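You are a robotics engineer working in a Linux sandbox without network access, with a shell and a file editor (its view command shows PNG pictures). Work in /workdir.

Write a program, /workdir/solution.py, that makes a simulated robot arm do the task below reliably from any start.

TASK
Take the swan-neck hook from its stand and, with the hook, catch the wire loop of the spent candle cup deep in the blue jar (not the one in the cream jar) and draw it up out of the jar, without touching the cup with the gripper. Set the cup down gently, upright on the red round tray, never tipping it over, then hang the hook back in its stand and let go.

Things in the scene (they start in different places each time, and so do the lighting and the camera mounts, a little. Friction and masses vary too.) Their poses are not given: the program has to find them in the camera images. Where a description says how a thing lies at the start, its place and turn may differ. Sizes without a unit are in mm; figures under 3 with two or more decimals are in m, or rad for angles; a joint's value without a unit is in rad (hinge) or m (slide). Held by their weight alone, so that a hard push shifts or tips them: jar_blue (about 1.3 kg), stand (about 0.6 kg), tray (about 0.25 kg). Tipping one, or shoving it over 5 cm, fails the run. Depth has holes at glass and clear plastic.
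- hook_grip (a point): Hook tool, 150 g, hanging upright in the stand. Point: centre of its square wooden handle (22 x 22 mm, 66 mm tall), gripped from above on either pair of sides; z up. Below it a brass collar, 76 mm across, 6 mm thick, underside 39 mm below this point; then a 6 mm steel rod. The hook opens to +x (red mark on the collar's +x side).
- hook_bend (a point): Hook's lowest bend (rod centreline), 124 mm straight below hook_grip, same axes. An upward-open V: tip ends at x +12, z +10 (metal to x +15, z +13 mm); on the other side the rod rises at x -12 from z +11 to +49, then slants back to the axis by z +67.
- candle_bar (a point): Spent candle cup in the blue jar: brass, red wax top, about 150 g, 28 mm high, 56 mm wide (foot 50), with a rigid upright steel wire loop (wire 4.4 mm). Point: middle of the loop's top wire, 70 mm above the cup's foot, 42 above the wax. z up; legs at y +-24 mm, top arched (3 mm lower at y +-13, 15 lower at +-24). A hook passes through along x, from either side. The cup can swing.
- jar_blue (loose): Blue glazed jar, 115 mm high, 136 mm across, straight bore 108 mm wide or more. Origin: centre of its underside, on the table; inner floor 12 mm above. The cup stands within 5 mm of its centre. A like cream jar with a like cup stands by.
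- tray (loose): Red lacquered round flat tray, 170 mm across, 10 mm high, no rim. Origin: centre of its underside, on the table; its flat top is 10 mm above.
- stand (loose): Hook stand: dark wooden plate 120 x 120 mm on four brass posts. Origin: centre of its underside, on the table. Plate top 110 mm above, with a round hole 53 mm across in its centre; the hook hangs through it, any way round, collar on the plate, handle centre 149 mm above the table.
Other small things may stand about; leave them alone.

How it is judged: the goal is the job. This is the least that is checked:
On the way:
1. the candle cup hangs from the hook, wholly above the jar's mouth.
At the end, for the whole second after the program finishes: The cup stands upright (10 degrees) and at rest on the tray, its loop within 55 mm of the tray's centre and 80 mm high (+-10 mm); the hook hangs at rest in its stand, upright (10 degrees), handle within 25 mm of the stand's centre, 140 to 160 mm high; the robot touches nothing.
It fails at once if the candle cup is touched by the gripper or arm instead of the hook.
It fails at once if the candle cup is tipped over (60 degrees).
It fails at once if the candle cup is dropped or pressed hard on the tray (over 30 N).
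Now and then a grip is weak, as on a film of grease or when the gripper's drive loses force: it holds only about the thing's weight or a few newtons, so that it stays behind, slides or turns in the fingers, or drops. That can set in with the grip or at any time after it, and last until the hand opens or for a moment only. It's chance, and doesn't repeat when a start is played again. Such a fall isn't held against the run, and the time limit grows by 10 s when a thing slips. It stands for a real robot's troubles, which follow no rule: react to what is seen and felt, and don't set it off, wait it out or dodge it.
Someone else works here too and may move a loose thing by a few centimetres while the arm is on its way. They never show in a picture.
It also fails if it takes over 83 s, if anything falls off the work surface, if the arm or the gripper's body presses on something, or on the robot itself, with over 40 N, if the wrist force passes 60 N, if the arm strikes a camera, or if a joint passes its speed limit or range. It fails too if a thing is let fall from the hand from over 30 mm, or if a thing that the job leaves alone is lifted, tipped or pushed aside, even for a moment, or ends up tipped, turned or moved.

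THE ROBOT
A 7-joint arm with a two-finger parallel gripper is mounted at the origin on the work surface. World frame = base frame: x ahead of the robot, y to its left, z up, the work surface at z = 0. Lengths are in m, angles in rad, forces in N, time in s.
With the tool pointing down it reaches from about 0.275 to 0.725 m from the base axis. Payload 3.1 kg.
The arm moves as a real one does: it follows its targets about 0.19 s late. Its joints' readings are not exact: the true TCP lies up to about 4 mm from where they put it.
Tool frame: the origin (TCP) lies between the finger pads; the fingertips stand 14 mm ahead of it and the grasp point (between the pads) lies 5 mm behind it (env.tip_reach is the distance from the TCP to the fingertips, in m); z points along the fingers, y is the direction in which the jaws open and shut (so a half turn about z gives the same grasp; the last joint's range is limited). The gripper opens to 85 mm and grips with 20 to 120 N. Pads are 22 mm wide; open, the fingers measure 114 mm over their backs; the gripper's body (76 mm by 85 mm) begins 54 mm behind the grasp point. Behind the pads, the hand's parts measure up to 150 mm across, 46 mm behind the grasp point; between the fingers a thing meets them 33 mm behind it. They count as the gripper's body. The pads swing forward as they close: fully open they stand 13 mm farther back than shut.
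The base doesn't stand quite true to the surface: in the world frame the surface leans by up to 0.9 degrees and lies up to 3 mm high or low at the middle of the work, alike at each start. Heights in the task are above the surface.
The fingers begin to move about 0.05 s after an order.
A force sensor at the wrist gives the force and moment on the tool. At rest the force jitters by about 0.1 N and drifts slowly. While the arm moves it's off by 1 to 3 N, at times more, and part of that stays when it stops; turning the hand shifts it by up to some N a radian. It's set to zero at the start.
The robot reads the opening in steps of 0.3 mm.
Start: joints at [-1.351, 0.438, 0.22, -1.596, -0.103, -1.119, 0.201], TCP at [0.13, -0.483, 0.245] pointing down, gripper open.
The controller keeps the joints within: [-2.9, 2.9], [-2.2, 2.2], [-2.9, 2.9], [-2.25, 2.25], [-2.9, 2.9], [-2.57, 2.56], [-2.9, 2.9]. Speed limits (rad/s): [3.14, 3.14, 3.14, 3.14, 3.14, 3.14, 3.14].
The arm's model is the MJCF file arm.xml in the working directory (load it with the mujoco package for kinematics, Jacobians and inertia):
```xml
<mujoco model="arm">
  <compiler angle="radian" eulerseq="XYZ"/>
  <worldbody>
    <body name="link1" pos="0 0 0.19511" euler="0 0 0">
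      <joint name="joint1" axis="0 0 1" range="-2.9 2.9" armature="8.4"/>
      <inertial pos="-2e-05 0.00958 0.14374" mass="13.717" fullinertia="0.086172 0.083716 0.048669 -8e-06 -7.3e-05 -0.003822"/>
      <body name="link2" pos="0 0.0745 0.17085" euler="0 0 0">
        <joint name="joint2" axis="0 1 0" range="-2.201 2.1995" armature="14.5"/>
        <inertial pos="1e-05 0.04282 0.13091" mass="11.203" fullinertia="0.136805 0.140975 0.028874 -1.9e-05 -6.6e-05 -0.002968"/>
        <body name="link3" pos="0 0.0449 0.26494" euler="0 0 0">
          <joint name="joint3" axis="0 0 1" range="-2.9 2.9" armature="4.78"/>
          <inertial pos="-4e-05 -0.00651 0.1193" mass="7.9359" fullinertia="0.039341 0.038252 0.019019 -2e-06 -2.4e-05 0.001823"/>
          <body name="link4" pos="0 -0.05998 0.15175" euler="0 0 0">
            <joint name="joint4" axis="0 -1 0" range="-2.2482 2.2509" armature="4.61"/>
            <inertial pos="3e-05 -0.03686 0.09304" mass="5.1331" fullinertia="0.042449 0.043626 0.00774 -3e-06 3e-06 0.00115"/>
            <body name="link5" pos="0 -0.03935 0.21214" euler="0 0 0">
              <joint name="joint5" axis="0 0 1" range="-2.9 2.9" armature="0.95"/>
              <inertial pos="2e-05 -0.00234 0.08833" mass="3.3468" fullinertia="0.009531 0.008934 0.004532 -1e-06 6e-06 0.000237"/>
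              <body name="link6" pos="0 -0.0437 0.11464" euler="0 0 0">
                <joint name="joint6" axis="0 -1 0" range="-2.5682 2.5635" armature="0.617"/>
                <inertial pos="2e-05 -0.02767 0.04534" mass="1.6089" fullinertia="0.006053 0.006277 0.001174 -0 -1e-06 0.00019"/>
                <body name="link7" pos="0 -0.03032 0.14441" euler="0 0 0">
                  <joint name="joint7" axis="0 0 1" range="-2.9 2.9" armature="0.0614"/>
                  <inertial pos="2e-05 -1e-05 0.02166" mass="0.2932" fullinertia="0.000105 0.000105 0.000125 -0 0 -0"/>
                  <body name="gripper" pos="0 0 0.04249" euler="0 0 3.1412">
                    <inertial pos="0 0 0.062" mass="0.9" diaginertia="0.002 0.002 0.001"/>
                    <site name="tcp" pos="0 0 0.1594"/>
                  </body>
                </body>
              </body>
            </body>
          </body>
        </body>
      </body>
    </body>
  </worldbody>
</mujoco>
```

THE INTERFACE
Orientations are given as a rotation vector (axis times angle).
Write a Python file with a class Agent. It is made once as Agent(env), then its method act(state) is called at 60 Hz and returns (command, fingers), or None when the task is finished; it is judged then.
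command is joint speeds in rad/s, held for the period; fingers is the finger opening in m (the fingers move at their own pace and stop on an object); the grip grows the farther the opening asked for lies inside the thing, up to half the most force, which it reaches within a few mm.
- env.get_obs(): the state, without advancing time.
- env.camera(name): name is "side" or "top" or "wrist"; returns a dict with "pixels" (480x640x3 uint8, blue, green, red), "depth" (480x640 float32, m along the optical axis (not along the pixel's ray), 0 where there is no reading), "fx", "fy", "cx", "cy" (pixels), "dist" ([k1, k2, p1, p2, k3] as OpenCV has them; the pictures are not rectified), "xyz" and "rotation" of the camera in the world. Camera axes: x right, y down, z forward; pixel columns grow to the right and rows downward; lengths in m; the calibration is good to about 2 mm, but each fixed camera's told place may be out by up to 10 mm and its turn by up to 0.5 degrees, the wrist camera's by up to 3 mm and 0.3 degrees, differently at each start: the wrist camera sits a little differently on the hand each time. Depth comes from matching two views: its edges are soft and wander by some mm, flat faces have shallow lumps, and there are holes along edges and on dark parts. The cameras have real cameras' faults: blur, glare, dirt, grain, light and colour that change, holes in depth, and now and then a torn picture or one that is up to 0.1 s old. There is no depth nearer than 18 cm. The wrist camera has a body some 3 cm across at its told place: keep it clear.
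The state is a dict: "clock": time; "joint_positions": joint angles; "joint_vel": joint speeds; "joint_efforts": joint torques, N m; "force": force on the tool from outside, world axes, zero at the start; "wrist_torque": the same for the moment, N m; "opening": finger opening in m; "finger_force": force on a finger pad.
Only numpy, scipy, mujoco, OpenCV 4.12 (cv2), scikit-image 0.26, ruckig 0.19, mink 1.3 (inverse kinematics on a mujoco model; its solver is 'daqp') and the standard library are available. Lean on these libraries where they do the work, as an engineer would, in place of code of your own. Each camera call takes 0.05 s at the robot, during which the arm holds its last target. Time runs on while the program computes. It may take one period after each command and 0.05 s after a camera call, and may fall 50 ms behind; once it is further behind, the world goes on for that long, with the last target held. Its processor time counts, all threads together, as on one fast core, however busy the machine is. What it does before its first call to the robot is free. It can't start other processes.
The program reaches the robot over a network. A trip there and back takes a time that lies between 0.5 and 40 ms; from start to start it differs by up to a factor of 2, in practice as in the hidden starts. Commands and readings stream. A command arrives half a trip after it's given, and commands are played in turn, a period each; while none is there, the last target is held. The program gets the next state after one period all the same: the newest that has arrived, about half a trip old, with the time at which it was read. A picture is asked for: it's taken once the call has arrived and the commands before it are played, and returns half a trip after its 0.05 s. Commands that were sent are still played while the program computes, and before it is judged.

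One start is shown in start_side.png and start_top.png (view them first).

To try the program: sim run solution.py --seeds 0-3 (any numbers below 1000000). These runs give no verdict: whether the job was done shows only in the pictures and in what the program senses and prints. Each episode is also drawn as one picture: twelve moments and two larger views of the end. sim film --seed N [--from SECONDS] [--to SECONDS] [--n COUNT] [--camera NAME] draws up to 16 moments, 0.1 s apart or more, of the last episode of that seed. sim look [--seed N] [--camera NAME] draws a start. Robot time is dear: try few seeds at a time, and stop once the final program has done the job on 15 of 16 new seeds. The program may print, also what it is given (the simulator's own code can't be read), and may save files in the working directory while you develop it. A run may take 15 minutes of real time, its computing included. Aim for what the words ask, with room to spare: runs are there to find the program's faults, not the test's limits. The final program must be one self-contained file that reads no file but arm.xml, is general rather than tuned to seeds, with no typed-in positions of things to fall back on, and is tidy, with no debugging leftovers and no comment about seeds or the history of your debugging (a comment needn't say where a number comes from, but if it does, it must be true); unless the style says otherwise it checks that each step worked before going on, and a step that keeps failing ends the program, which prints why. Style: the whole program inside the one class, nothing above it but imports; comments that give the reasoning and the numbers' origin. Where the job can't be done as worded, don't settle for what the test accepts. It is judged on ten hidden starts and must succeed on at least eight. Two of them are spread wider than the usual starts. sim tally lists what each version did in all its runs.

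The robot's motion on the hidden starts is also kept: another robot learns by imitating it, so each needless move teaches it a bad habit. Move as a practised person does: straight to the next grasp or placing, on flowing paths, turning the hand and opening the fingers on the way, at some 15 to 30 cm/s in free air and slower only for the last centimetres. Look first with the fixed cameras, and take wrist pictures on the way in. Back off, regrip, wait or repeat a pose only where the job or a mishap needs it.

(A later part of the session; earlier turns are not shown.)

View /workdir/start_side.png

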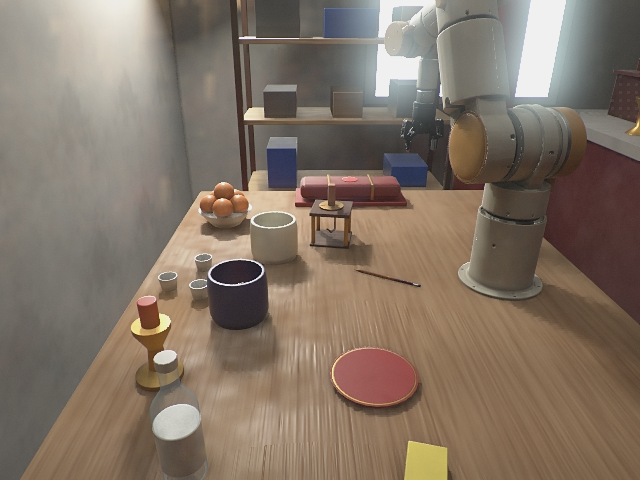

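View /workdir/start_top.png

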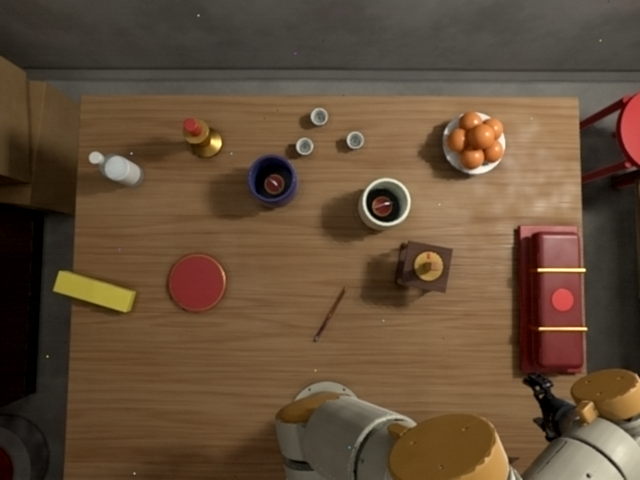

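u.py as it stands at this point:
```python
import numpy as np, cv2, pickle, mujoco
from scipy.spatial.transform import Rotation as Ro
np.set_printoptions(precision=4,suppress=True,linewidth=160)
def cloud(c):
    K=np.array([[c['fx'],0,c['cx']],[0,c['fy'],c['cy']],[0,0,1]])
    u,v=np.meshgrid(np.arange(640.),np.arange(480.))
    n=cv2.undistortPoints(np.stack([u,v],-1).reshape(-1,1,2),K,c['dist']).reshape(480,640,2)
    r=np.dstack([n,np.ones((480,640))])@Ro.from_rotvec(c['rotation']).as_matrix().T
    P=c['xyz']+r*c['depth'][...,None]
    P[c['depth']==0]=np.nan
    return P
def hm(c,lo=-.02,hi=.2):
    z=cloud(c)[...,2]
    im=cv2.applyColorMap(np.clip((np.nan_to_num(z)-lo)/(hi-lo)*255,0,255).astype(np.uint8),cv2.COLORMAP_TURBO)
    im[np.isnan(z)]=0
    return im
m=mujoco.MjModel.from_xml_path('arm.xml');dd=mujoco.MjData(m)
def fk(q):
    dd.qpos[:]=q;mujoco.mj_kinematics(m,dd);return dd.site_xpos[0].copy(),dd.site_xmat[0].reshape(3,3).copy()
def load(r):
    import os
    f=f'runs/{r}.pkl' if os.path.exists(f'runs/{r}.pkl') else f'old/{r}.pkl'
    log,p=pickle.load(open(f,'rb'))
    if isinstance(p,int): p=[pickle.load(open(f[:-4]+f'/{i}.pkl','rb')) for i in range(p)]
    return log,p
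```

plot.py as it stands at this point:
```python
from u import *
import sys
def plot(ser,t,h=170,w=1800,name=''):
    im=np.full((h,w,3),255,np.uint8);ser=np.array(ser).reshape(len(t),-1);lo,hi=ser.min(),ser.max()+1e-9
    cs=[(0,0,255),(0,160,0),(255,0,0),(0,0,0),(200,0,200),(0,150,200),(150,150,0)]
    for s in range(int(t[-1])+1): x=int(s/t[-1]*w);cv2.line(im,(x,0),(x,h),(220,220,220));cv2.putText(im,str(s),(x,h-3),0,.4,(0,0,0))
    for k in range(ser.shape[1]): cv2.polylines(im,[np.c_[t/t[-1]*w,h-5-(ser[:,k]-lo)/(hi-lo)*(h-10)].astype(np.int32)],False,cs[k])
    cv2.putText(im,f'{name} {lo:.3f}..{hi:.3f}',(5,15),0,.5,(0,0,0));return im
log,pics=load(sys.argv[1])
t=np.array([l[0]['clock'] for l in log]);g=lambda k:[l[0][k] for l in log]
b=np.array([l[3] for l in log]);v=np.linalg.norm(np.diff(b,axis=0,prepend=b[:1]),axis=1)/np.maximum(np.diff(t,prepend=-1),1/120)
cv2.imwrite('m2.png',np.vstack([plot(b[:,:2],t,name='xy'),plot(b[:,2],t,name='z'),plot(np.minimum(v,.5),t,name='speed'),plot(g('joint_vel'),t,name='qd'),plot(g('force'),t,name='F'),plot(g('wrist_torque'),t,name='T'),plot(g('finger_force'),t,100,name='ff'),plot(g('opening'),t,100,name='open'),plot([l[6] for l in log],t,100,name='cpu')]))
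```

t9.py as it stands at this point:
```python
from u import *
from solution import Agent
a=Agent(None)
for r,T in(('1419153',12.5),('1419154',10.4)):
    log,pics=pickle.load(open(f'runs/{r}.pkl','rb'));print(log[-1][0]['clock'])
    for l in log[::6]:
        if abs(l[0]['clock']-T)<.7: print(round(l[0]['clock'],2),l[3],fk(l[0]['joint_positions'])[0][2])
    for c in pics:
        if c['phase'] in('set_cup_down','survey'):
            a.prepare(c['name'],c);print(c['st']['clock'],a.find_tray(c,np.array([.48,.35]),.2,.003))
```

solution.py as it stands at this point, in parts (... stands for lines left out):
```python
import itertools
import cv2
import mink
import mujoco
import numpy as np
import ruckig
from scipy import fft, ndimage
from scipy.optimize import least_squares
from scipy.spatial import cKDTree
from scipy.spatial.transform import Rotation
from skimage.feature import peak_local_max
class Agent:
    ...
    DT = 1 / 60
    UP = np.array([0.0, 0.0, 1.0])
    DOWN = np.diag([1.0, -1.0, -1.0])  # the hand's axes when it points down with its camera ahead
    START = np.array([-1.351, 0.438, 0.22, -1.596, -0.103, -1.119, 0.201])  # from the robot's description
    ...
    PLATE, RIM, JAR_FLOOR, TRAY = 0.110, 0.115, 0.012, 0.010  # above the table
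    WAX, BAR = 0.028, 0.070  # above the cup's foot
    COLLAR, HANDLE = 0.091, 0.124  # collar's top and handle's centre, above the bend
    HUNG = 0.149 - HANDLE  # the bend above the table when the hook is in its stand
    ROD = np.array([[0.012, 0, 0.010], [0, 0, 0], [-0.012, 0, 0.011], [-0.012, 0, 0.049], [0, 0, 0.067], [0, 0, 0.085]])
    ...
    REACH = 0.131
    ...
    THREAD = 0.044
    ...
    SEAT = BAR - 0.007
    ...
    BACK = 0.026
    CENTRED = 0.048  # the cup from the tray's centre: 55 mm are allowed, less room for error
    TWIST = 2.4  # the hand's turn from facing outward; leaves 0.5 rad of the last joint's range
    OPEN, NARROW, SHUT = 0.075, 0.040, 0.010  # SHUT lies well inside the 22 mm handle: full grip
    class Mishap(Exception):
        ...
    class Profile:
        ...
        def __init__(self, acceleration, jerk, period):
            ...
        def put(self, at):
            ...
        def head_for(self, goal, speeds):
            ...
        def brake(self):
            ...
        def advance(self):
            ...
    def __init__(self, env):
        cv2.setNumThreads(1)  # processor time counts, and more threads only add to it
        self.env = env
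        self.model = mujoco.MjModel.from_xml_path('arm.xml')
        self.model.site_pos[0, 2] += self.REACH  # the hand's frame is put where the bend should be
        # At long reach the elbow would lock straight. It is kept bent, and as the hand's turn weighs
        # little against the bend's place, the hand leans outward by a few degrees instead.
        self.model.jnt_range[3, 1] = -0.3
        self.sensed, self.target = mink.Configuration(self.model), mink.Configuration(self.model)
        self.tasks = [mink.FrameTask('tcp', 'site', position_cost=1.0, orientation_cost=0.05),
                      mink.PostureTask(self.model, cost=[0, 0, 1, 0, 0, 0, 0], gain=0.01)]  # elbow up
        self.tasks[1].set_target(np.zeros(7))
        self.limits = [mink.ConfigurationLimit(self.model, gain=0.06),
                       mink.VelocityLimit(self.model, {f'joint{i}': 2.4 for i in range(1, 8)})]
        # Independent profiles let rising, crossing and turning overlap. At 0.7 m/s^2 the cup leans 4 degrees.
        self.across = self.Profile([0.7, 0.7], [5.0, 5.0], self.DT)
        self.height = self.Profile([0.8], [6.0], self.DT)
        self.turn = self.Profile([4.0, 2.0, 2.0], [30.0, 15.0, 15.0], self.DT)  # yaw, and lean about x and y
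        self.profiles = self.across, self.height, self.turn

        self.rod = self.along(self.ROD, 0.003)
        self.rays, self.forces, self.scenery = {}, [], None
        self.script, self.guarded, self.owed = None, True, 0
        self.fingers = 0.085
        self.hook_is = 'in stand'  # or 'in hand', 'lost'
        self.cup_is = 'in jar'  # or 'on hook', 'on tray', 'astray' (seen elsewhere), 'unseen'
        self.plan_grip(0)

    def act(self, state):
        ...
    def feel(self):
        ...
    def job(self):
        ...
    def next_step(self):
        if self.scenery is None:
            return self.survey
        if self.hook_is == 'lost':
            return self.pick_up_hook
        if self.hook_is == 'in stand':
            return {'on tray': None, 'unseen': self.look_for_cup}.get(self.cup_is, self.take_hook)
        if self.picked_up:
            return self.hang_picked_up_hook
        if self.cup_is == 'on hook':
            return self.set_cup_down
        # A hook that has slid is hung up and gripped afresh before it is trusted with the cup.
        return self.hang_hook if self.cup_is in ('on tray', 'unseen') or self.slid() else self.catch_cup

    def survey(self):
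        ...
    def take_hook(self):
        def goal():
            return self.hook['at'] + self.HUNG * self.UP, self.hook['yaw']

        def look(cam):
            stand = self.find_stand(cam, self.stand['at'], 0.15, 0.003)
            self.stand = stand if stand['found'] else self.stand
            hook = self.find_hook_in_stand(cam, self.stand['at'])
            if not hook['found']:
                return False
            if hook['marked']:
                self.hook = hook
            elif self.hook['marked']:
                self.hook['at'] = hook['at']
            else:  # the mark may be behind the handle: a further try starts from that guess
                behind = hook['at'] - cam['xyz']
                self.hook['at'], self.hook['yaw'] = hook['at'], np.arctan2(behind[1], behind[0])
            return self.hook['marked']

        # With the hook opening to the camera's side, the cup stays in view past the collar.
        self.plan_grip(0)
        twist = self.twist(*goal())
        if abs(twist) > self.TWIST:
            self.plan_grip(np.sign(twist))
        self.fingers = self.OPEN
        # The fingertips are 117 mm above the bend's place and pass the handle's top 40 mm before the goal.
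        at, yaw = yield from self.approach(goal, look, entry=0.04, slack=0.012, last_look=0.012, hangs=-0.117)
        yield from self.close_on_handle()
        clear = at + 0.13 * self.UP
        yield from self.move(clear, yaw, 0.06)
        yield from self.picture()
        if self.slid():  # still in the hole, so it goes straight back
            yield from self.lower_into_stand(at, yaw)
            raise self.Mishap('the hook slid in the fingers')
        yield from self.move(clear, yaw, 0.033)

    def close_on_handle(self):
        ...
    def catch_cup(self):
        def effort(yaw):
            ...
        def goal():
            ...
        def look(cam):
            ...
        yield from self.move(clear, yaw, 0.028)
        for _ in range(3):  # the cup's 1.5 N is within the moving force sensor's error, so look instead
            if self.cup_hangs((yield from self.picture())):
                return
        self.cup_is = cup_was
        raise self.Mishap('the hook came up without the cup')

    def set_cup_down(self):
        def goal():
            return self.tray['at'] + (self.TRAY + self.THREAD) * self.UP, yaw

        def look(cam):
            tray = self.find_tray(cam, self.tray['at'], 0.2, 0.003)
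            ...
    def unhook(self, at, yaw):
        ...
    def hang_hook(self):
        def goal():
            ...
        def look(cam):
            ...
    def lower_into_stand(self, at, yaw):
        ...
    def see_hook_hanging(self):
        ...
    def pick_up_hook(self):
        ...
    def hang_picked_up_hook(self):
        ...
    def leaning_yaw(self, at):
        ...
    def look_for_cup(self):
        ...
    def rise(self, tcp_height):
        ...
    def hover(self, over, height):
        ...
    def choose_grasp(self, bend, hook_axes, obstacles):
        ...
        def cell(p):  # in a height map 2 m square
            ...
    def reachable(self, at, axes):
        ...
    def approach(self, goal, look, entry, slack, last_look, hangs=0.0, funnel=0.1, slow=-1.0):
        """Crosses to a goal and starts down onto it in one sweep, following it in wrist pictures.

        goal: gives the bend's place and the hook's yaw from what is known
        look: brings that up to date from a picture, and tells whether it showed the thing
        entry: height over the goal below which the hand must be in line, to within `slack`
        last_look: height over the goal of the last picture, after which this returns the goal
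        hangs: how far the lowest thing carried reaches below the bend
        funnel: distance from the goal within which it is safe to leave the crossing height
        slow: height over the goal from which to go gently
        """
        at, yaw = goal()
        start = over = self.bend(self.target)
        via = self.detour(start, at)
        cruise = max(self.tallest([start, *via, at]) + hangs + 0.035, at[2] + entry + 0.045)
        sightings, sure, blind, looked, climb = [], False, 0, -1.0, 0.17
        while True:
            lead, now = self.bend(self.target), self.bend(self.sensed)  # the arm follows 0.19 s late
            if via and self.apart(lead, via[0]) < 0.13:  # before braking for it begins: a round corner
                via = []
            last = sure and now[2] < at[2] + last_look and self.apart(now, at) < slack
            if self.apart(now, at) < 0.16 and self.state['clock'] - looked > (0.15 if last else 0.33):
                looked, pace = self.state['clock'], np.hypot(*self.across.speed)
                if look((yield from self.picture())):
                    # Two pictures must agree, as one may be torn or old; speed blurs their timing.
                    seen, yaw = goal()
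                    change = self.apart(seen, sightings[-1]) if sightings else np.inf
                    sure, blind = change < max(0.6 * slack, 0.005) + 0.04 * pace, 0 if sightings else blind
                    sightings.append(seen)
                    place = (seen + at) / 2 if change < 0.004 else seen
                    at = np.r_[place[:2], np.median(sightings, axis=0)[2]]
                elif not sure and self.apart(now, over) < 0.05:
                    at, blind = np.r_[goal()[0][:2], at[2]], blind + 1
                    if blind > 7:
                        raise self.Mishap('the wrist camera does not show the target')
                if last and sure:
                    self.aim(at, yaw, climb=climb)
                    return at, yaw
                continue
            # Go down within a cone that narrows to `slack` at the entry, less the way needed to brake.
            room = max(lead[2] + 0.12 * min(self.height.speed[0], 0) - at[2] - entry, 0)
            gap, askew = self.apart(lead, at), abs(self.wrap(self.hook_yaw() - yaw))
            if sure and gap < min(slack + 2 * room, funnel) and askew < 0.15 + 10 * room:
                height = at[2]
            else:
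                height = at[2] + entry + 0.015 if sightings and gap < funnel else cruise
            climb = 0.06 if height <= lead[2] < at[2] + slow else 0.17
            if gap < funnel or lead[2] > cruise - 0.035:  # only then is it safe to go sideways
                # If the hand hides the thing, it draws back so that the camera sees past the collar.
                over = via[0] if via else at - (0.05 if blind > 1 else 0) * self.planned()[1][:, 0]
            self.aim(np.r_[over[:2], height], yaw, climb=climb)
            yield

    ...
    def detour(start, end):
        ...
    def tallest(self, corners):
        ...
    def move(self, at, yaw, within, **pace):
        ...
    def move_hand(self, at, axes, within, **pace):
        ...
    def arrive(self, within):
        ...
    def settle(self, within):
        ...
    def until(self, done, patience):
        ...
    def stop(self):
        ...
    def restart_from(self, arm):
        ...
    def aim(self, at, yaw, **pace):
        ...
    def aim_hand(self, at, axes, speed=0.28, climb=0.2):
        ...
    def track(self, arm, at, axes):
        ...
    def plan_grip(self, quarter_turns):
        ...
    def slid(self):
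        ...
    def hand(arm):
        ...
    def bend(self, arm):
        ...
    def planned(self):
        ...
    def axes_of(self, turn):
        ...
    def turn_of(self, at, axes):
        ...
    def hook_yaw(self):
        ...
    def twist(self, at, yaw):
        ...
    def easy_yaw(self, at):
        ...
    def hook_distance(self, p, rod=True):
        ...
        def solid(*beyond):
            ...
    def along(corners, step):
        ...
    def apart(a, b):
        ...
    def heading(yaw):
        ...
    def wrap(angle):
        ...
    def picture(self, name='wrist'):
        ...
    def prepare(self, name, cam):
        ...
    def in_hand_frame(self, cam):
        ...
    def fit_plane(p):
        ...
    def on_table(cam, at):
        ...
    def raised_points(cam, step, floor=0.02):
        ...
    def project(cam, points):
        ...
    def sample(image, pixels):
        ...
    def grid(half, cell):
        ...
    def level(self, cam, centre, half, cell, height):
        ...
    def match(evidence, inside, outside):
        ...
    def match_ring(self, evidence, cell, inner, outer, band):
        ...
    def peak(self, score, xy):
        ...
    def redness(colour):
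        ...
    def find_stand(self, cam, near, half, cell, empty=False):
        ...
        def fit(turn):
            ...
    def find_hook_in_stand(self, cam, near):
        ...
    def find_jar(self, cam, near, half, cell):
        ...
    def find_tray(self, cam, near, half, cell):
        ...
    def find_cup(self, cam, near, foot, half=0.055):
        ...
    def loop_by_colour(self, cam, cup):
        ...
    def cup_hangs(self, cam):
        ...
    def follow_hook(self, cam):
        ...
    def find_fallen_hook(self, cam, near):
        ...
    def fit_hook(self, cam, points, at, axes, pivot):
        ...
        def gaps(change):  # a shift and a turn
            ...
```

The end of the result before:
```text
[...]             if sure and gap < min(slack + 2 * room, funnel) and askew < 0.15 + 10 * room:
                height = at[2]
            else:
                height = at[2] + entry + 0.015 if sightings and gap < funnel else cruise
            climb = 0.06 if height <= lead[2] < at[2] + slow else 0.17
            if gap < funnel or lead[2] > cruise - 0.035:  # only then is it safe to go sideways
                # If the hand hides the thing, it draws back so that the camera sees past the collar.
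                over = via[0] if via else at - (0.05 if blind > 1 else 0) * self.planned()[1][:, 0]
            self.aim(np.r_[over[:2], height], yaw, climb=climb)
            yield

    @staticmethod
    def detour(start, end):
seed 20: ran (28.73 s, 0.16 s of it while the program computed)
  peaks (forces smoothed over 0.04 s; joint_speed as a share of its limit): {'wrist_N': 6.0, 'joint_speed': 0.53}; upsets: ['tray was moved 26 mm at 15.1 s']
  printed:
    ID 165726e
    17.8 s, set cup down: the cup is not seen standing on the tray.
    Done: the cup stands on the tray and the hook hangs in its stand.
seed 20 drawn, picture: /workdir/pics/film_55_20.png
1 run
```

```bash
cd /workdir; python - <<'E'
s=open('solution.py').read()
def rep(a,b,n=1):
    global s
    assert s.count(a)==n,(a,s.count(a))
    s=s.replace(a,b)
rep('''                    sure, blind = change < max(0.6 * slack, 0.005) + 0.04 * pace, 0 if sightings else blind
''','''                    sure = change < max(0.6 * slack, 0.005) + 0.04 * pace
''')
rep('''                    if blind > 7:
                        raise self.Mishap('the wrist camera does not show the target')
''','''                if blind > 7 or looked > deadline:
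                    raise self.Mishap('the wrist camera does not show the target clearly')
''')
rep("(0.05 if blind > 1 else 0)","(0.05 if blind > 1 and not sure else 0)")
rep("-1.0, 0.17\n        while","-1.0, 0.17\n        deadline = self.state['clock'] + 12  # the longest crossing takes some 5 s\n        while")
rep('''            return self.hook['at'] + self.HUNG * self.UP, self.hook['yaw']
''','''            # With the hook opening to the camera's side the cup stays in view past the collar. The other
            # pair of sides is gripped only where the last joint's range asks for it.
            at, yaw = self.hook['at'] + self.HUNG * self.UP, self.hook['yaw']
            if abs(self.twist(at, yaw)) > self.TWIST:
                self.plan_grip(0)
                twist = self.twist(at, yaw)
                self.plan_grip(np.sign(twist) if abs(twist) > self.TWIST else 0)
            return at, yaw
''')
rep('''        # With the hook opening to the camera's side, the cup stays in view past the collar.
        self.plan_grip(0)
        twist = self.twist(*goal())
        if abs(twist) > self.TWIST:
            self.plan_grip(np.sign(twist))
''','''        self.plan_grip(0)
''')
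open('solution.py','w').write(s)
E
cat > t16.py <<'E'
from u import *
import re,glob,os
for f in glob.glob('runs/*.txt'):
    r=os.path.basename(f)[:-4];log,n=pickle.load(open(f'runs/{r}.pkl','rb'));T=open(f).read()
    t=np.array([l[0]['clock'] for l in log]);b=np.array([l[3] for l in log]);ph=np.array([l[2] for l in log])
    m=re.findall(r'find_tray \{at=\[(.*?)\]',T)
    if len(m)<2:continue
    tr=np.array(eval(m[-1]));i=np.nonzero((ph=='set_cup_down')&(b[:,2]<tr[2]+.073))[0]
    k=i[0];o=f"{r} touchdown v={(b[k+2]-b[k-2])/(t[k+2]-t[k-2])} min z over foot {b[i,2].min()-tr[2]-.01:.4f}"
    cu=np.array(eval(re.findall(r'find_cup \{at=\[([^\]]*)\] foot=0.012[^\n]*True',T)[-1]));j=np.nonzero((ph=='catch_cup')&(np.hypot(*(b-cu)[:,:2].T)<.04))[0]
    d=np.hypot(*(b-cu)[:,:2].T);k=j[b[j,2]-cu[2]<.07][0];th=j[(d[j]<.018)&(j>k)][0];up=j[(j>th)&(b[j,2]-cu[2]>.058)][0]
    out=np.nonzero((np.arange(len(b))>up)&(d>.02))[0][0]
    print(o,f"| at bar height d={d[k]:.4f}; tip meets loop z={b[th,2]-cu[2]:.4f} min {b[j,2].min()-cu[2]:.4f}; at pickup d={d[up]:.4f}; foot over rim at 20mm off {b[out,2]-.063-(cu[2]-.012+.115):.3f}")
E
python t16.py; python plot.py 16375aa
```

View /workdir/m2.png

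```text
164169f touchdown v=[ 0.0733  0.0754 -0.052 ] min z over foot 0.0381 | at bar height d=0.0245; tip meets loop z=0.0448 min 0.0444; at pickup d=0.0016; foot over rim at 20mm off 0.042
16375aa touchdown v=[-0.006  -0.0036 -0.0788] min z over foot 0.0393 | at bar height d=0.0266; tip meets loop z=0.0449 min 0.0442; at pickup d=0.0027; foot over rim at 20mm off 0.032
1629514 touchdown v=[ 0.006  -0.0104 -0.0376] min z over foot 0.0403 | at bar height d=0.0254; tip meets loop z=0.0447 min 0.0437; at pickup d=0.0029; foot over rim at 20mm off 0.028
162538f touchdown v=[ 0.0108 -0.0065 -0.0361] min z over foot 0.0400 | at bar height d=0.0257; tip meets loop z=0.0444 min 0.0434; at pickup d=0.0011; foot over rim at 20mm off 0.034
165726e touchdown v=[-0.0019  0.0063 -0.0622] min z over foot 0.0404 | at bar height d=0.0243; tip meets loop z=0.0411 min 0.0411; at pickup d=0.0011; foot over rim at 20mm off 0.034
```

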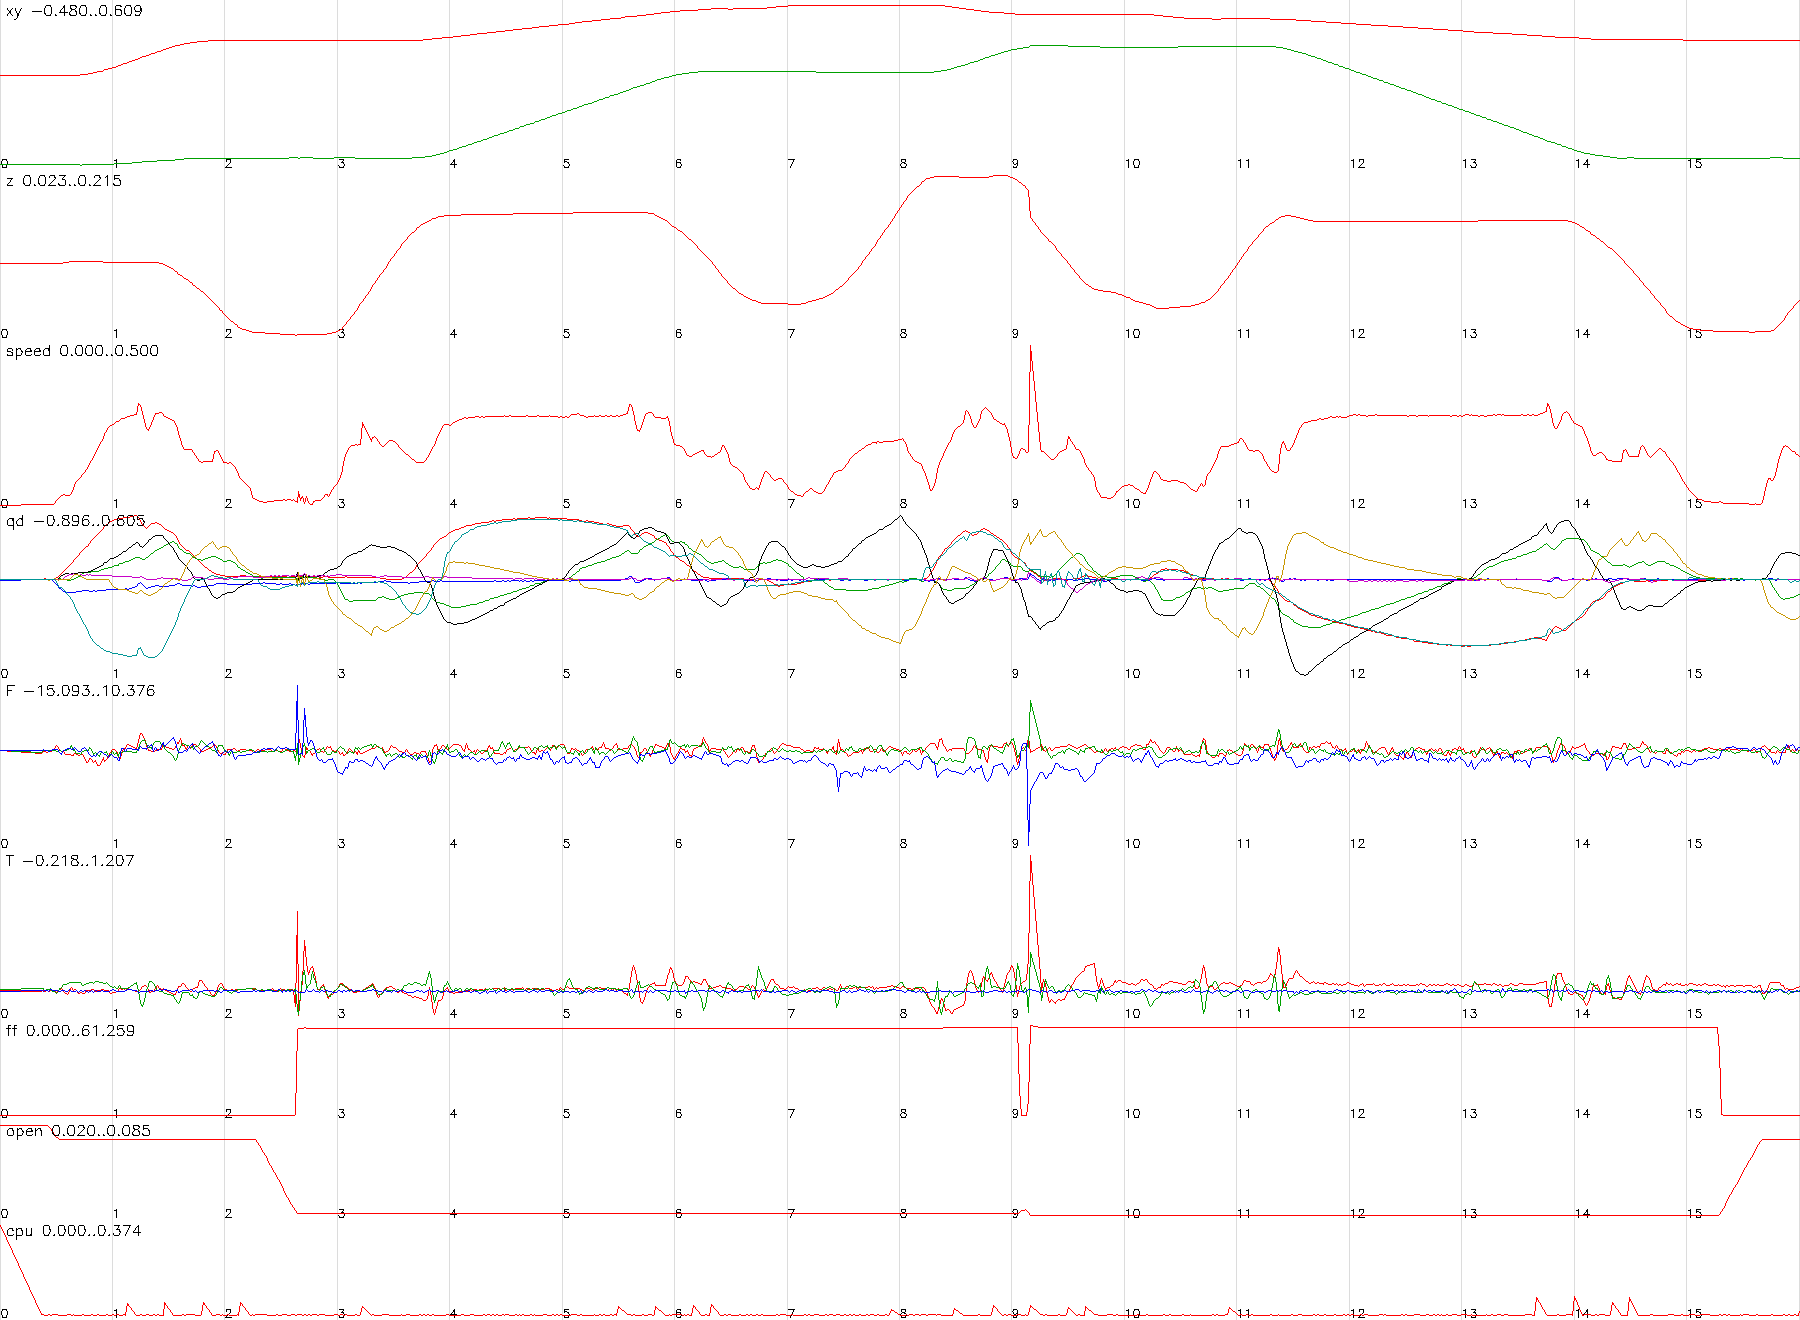

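```bash
cd /workdir; python - <<'E'
s=open('solution.py').read()
a='''            if gap < funnel or lead[2] > cruise - 0.035:  # only then is it safe to go sideways
'''
assert a in s
s=s.replace(a,'''            # The farther sideways, the higher the hand must be first.
            if gap < slack or (gap < funnel and lead[2] > at[2] + entry) or lead[2] > cruise - 0.035:
''')
open('solution.py','w').write(s)
E
sed -n 125,345p solution.py; sim run solution.py --seeds 100-107
```

```text
        try:
            if trouble := self.feel():
                self.script.throw(self.Mishap(trouble))
            else:
                next(self.script)
        except StopIteration:
            return None
        for profile in self.profiles * (2 if self.owed > 0 else 1):  # see `picture`
            profile.advance()
        self.owed -= 1
        return self.track(self.target, *self.planned()), self.fingers

    def feel(self):
        """What interrupts a step at any moment. The job itself never needs more than some 10 N."""
        if self.guarded and self.hook_is == 'in hand' and self.state['opening'] < 0.016:
            self.hook_is, self.lost_at = 'lost', self.bend(self.sensed)
            return 'the hook slipped out of the fingers'
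        if self.guarded and np.median(self.forces) > 20:
            return 'the hand met something hard'
        return None

    # ------------------------------------------------------------------ the job

    def job(self):
        tries, step = {}, self.survey
        while step:
            name = step.__name__.replace('_', ' ')
            tries[name] = tries.get(name, 0) + 1
            if tries[name] > 4:
                print(f'Giving up: four tries at "{name}" have not done it.')
                return
            try:
                self.guarded = True
                yield from step()
            except self.Mishap as why:
                self.guarded = False
                print(f"{self.state['clock']:.1f} s, {name}: {why}.")
                yield from self.stop()
            step = self.next_step()
        print('Done: the cup stands on the tray and the hook hangs in its stand.')

    def next_step(self):
        if self.scenery is None:
            return self.survey
        if self.hook_is == 'lost':
            return self.pick_up_hook
        if self.hook_is == 'in stand':
            return {'on tray': None, 'unseen': self.look_for_cup}.get(self.cup_is, self.take_hook)
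        if self.picked_up:
            return self.hang_picked_up_hook
        if self.cup_is == 'on hook':
            return self.set_cup_down
        # A hook that has slid is hung up and gripped afresh before it is trusted with the cup.
        return self.hang_hook if self.cup_is in ('on tray', 'unseen') or self.slid() else self.catch_cup

    def survey(self):
        cam = self.prepare('wrist', self.env.camera('wrist'))
        at, axes = self.hand(self.sensed)  # the arm is still, so picture and reading belong together
        self.mount = axes.T @ np.c_[cam['R'], cam['xyz'] - at]
        cam = self.prepare('top', self.env.camera('top'))
        middle = np.array([0.45, 0.0])  # 0.65 m either way from here covers the arm's reach over the table
        self.stand = self.find_stand(cam, middle, 0.65, 0.005)
        self.jar = self.find_jar(cam, middle, 0.65, 0.004)
        self.tray = self.find_tray(cam, middle, 0.65, 0.005)
        for name, thing in (('stand', self.stand), ('blue jar', self.jar), ('tray', self.tray)):
            if not thing['found']:
                raise self.Mishap(f'the top camera does not show the {name}')
        # From here mark and wire are a few pixels wide: enough to start turning the hand, no more.
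        self.hook = dict(self.find_hook_in_stand(cam, self.stand['at']), marked=False)
        self.cup = self.find_cup(cam, self.jar['at'], self.JAR_FLOOR)
        self.cup['yaw'] = self.loop_by_colour(cam, self.cup)
        # What stands about, less the hook and the arm, which starts over the robot's own end of the table.
        p = self.raised_points(cam, 2)
        self.scenery = p[(p[:, 2] < 0.3) & (p[:, 0] > 0.3) & (self.apart(p, self.stand['at']) > 0.05)]
        yield

    def take_hook(self):
        def goal():
            # With the hook opening to the camera's side the cup stays in view past the collar. The other
            # pair of sides is gripped only where the last joint's range asks for it.
            at, yaw = self.hook['at'] + self.HUNG * self.UP, self.hook['yaw']
            if abs(self.twist(at, yaw)) > self.TWIST:
                self.plan_grip(0)
                twist = self.twist(at, yaw)
                self.plan_grip(np.sign(twist) if abs(twist) > self.TWIST else 0)
            return at, yaw

        def look(cam):
            stand = self.find_stand(cam, self.stand['at'], 0.15, 0.003)
            self.stand = stand if stand['found'] else self.stand
            hook = self.find_hook_in_stand(cam, self.stand['at'])
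            if not hook['found']:
                return False
            if hook['marked']:
                self.hook = hook
            elif self.hook['marked']:
                self.hook['at'] = hook['at']
            else:  # the mark may be behind the handle: a further try starts from that guess
                behind = hook['at'] - cam['xyz']
                self.hook['at'], self.hook['yaw'] = hook['at'], np.arctan2(behind[1], behind[0])
            return self.hook['marked']

        self.plan_grip(0)
        self.fingers = self.OPEN
        # The fingertips are 117 mm above the bend's place and pass the handle's top 40 mm before the goal.
        at, yaw = yield from self.approach(goal, look, entry=0.04, slack=0.012, last_look=0.012, hangs=-0.117)
        yield from self.close_on_handle()
        clear = at + 0.13 * self.UP
        yield from self.move(clear, yaw, 0.06)
        yield from self.picture()
        if self.slid():  # still in the hole, so it goes straight back
            yield from self.lower_into_stand(at, yaw)
            raise self.Mishap('the hook slid in the fingers')
        yield from self.move(clear, yaw, 0.033)

    def close_on_handle(self):
        self.fingers = self.SHUT
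        yield from self.until(lambda: self.state['opening'] < 0.024, 1.0)
        yield from self.until(lambda: self.state['finger_force'] > 15, 0.2)
        if not 0.018 < self.state['opening'] < 0.034:  # 22 mm over its sides, 31 over its corners
            raise self.Mishap('the fingers did not close on the handle')
        self.hook_is = 'in hand'

    def catch_cup(self):
        def effort(yaw):
            return abs(self.wrap(yaw - self.hook_yaw())) + 10 * (abs(self.twist(self.cup['at'], yaw)) > self.TWIST)

        def goal():
            yaw = min(self.cup['yaw'], self.cup['yaw'] + np.pi, key=effort)
            return self.cup['at'] + self.THREAD * self.UP - self.BACK * self.heading(yaw), yaw

        def look(cam):
            if self.slid():
                raise self.Mishap('the hook slid in the fingers')
            if self.cup_is == 'in jar' and (jar := self.find_jar(cam, self.jar['at'], 0.15, 0.003))['found']:
                self.jar = jar
                if self.apart(self.cup['at'], jar['at']) > 0.012:  # the jar has been moved, and the cup with it
                    self.cup['at'] = jar['at'] + self.JAR_FLOOR * self.UP
            cup = self.find_cup(cam, self.cup['at'], self.cup['foot'])
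            self.cup = cup if cup['found'] else self.cup
            return cup['found']

        to_rim = self.RIM - self.JAR_FLOOR - self.THREAD
        at, yaw = yield from self.approach(goal, look, entry=to_rim, slack=0.007, last_look=0.065)
        yield from self.move(at, yaw, 0.004)
        at = at + self.BACK * self.heading(yaw)
        yield from self.move(at, yaw, 0.002, speed=0.08)
        cup_was, self.cup_is = self.cup_is, 'on hook'
        clear = at + (to_rim + self.SEAT + 0.035) * self.UP  # the cup's foot 35 mm over the rim
        self.aim(clear, yaw, climb=0.08)  # slowly, until the hook has taken the weight
        yield from self.until(lambda: self.bend(self.target)[2] > at[2] + self.SEAT - self.THREAD, 1.0)
        yield from self.move(clear, yaw, 0.028)
        for _ in range(3):  # the cup's 1.5 N is within the moving force sensor's error, so look instead
            if self.cup_hangs((yield from self.picture())):
                return
        self.cup_is = cup_was
        raise self.Mishap('the hook came up without the cup')

    def set_cup_down(self):
        def goal():
            return self.tray['at'] + (self.TRAY + self.THREAD) * self.UP, yaw

        def look(cam):
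            tray = self.find_tray(cam, self.tray['at'], 0.2, 0.003)
            self.tray = tray if tray['found'] else self.tray
            return tray['found']

        # The cup lands 19 mm before the goal and the hook sinks on, free: nothing presses on the tray.
        # Within 50 mm of the tray's centre the cup is wholly over it, so nothing else is in its way.
        yaw, landing = self.easy_yaw(self.tray['at']), self.SEAT - self.THREAD
        at, yaw = yield from self.approach(goal, look, entry=landing + 0.01, slack=0.015, last_look=landing + 0.02,
                                           hangs=self.SEAT, funnel=0.05, slow=landing + 0.025)
        yield from self.unhook(at, yaw)
        for _ in range(3):
            cam = yield from self.picture()
            cup = self.find_cup(cam, at, self.TRAY)
            if cup['found'] and look(cam):
                self.cup = cup
                if self.apart(cup['at'], self.tray['at']) > self.CENTRED:
                    self.cup_is = 'astray'
                    raise self.Mishap("the cup stands too far from the tray's centre")
                self.cup_is = 'on tray'
                return
        if not self.cup_hangs(cam):
            self.cup_is, self.cup['at'] = 'unseen', at
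        raise self.Mishap('the cup is not seen standing on the tray')

    def unhook(self, at, yaw):
        """Sinks the last bit, draws back until the tip is 13 mm clear of the wire, and rises."""
        yield from self.move(at, yaw, 0.003, climb=0.06)
        out = at - 0.03 * self.heading(yaw)
        yield from self.move(out, yaw, 0.003, speed=0.09)
        yield from self.move(out + 0.11 * self.UP, yaw, 0.045)

    def hang_hook(self):
        def goal():
            return self.stand['at'] + self.HUNG * self.UP, yaw

        def look(cam):
            stand = self.find_stand(cam, self.stand['at'], 0.15, 0.002, empty=True)
            self.stand = stand if stand['found'] else self.stand
            return stand['found']

        # The hook, 30 mm wide, has 11 mm to spare in the hole.
        yaw, to_plate = self.easy_yaw(self.stand['at']), self.PLATE - self.HUNG + 0.003
        at, yaw = yield from self.approach(goal, look, entry=to_plate, slack=0.005, last_look=to_plate + 0.015)
        yield from self.lower_into_stand(at, yaw)
        yield from self.move(at + 0.065 * self.UP, yaw, 0.003)  # fingertips 25 mm over the handle
        if not (yield from self.see_hook_hanging()):
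            self.hook_is, self.lost_at = 'lost', at
            raise self.Mishap('the hook is not seen hanging in the stand')

    def lower_into_stand(self, at, yaw):
        """The arm is stiff, so the fingers open at the first touch, or else 2 to 4 mm over the plate."""
        at = at + 0.002 * self.UP
        yield from self.move(at, yaw, 0.03, climb=0.17)
        self.aim(at, yaw, climb=0.07)
        yield from self.until(lambda: self.bend(self.sensed)[2] < at[2] + 0.002 or self.state['force'][2] > 5, 1.5)
        if self.bend(self.sensed)[2] > at[2] + 0.015:
            raise self.Mishap('the hook did not go down through the plate')
        self.hook_is, self.fingers = 'in stand', self.OPEN
seed 100: ran (17.42 s, 0.1 s of it while the program computed)
  peaks (forces smoothed over 0.04 s; joint_speed as a share of its limit): {'wrist_N': 6.32, 'joint_speed': 0.46}
  printed:
    Done: the cup stands on the tray and the hook hangs in its stand.
seed 101: ran (20.71 s, 0.11 s of it while the program computed)
  peaks (forces smoothed over 0.04 s; joint_speed as a share of its limit): {'wrist_N': 7.05, 'joint_speed': 0.44}
  printed:
    Done: the cup stands on the tray and the hook hangs in its stand.
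seed 102: ran (25.97 s, 0.14 s of it while the program computed)
  peaks (forces smoothed over 0.04 s; joint_speed as a share of its limit): {'wrist_N': 8.7, 'joint_speed': 0.27}; upsets: ['tray was moved 26 mm at 17.2 s']
  printed:
    3.9 s, take hook: the hook slipped out of the fingers.
    7.4 s, take hook: the hook slipped out of the fingers.
    Done: the cup stands on the tray and the hook hangs in its stand.
seed 103: ran (18.57 s, 0.1 s of it while the program computed)
  peaks (forces smoothed over 0.04 s; joint_speed as a share of its limit): {'wrist_N': 7.25, 'joint_speed': 0.61}; upsets: ['tray was moved 18 mm at 10.5 s']
  printed:
    Done: the cup stands on the tray and the hook hangs in its stand.
seed 104: ran (20.53 s, 0.07 s of it while the program computed)
  peaks (forces smoothed over 0.04 s; joint_speed as a share of its limit): {'wrist_N': 5.78, 'joint_speed': 0.51}
  printed:
    Done: the cup stands on the tray and the hook hangs in its stand.
seed 105: ran (19.46 s, 0.17 s of it while the program computed)
  peaks (forces smoothed over 0.04 s; joint_speed as a share of its limit): {'wrist_N': 5.81, 'joint_speed': 0.26}; upsets: ['tray was moved 29 mm at 11.4 s']
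  printed:
    Done: the cup stands on the tray and the hook hangs in its stand.
seed 106: ran (20.4 s, 0.11 s of it while the program computed)
  peaks (forces smoothed over 0.04 s; joint_speed as a share of its limit): {'wrist_N': 7.69, 'joint_speed': 0.28}
  printed:
    Done: the cup stands on the tray and the hook hangs in its stand.
seed 107: ran (20.47 s, 0.11 s of it while the program computed)
  peaks (forces smoothed over 0.04 s; joint_speed as a share of its limit): {'wrist_N': 6.68, 'joint_speed': 0.51}
  printed:
    Done: the cup stands on the tray and the hook hangs in its stand.
seed 100 drawn, picture: /workdir/pics/film_63_100.png
seed 101 drawn, picture: /workdir/pics/film_63_101.png
seed 102 drawn, picture: /workdir/pics/film_63_102.png
seed 103 drawn, picture: /workdir/pics/film_63_103.png
seed 104 drawn, picture: /workdir/pics/film_63_104.png
seed 105 drawn, picture: /workdir/pics/film_63_105.png
seed 106 drawn, picture: /workdir/pics/film_63_106.png
seed 107 drawn, picture: /workdir/pics/film_63_107.png
8 run
```

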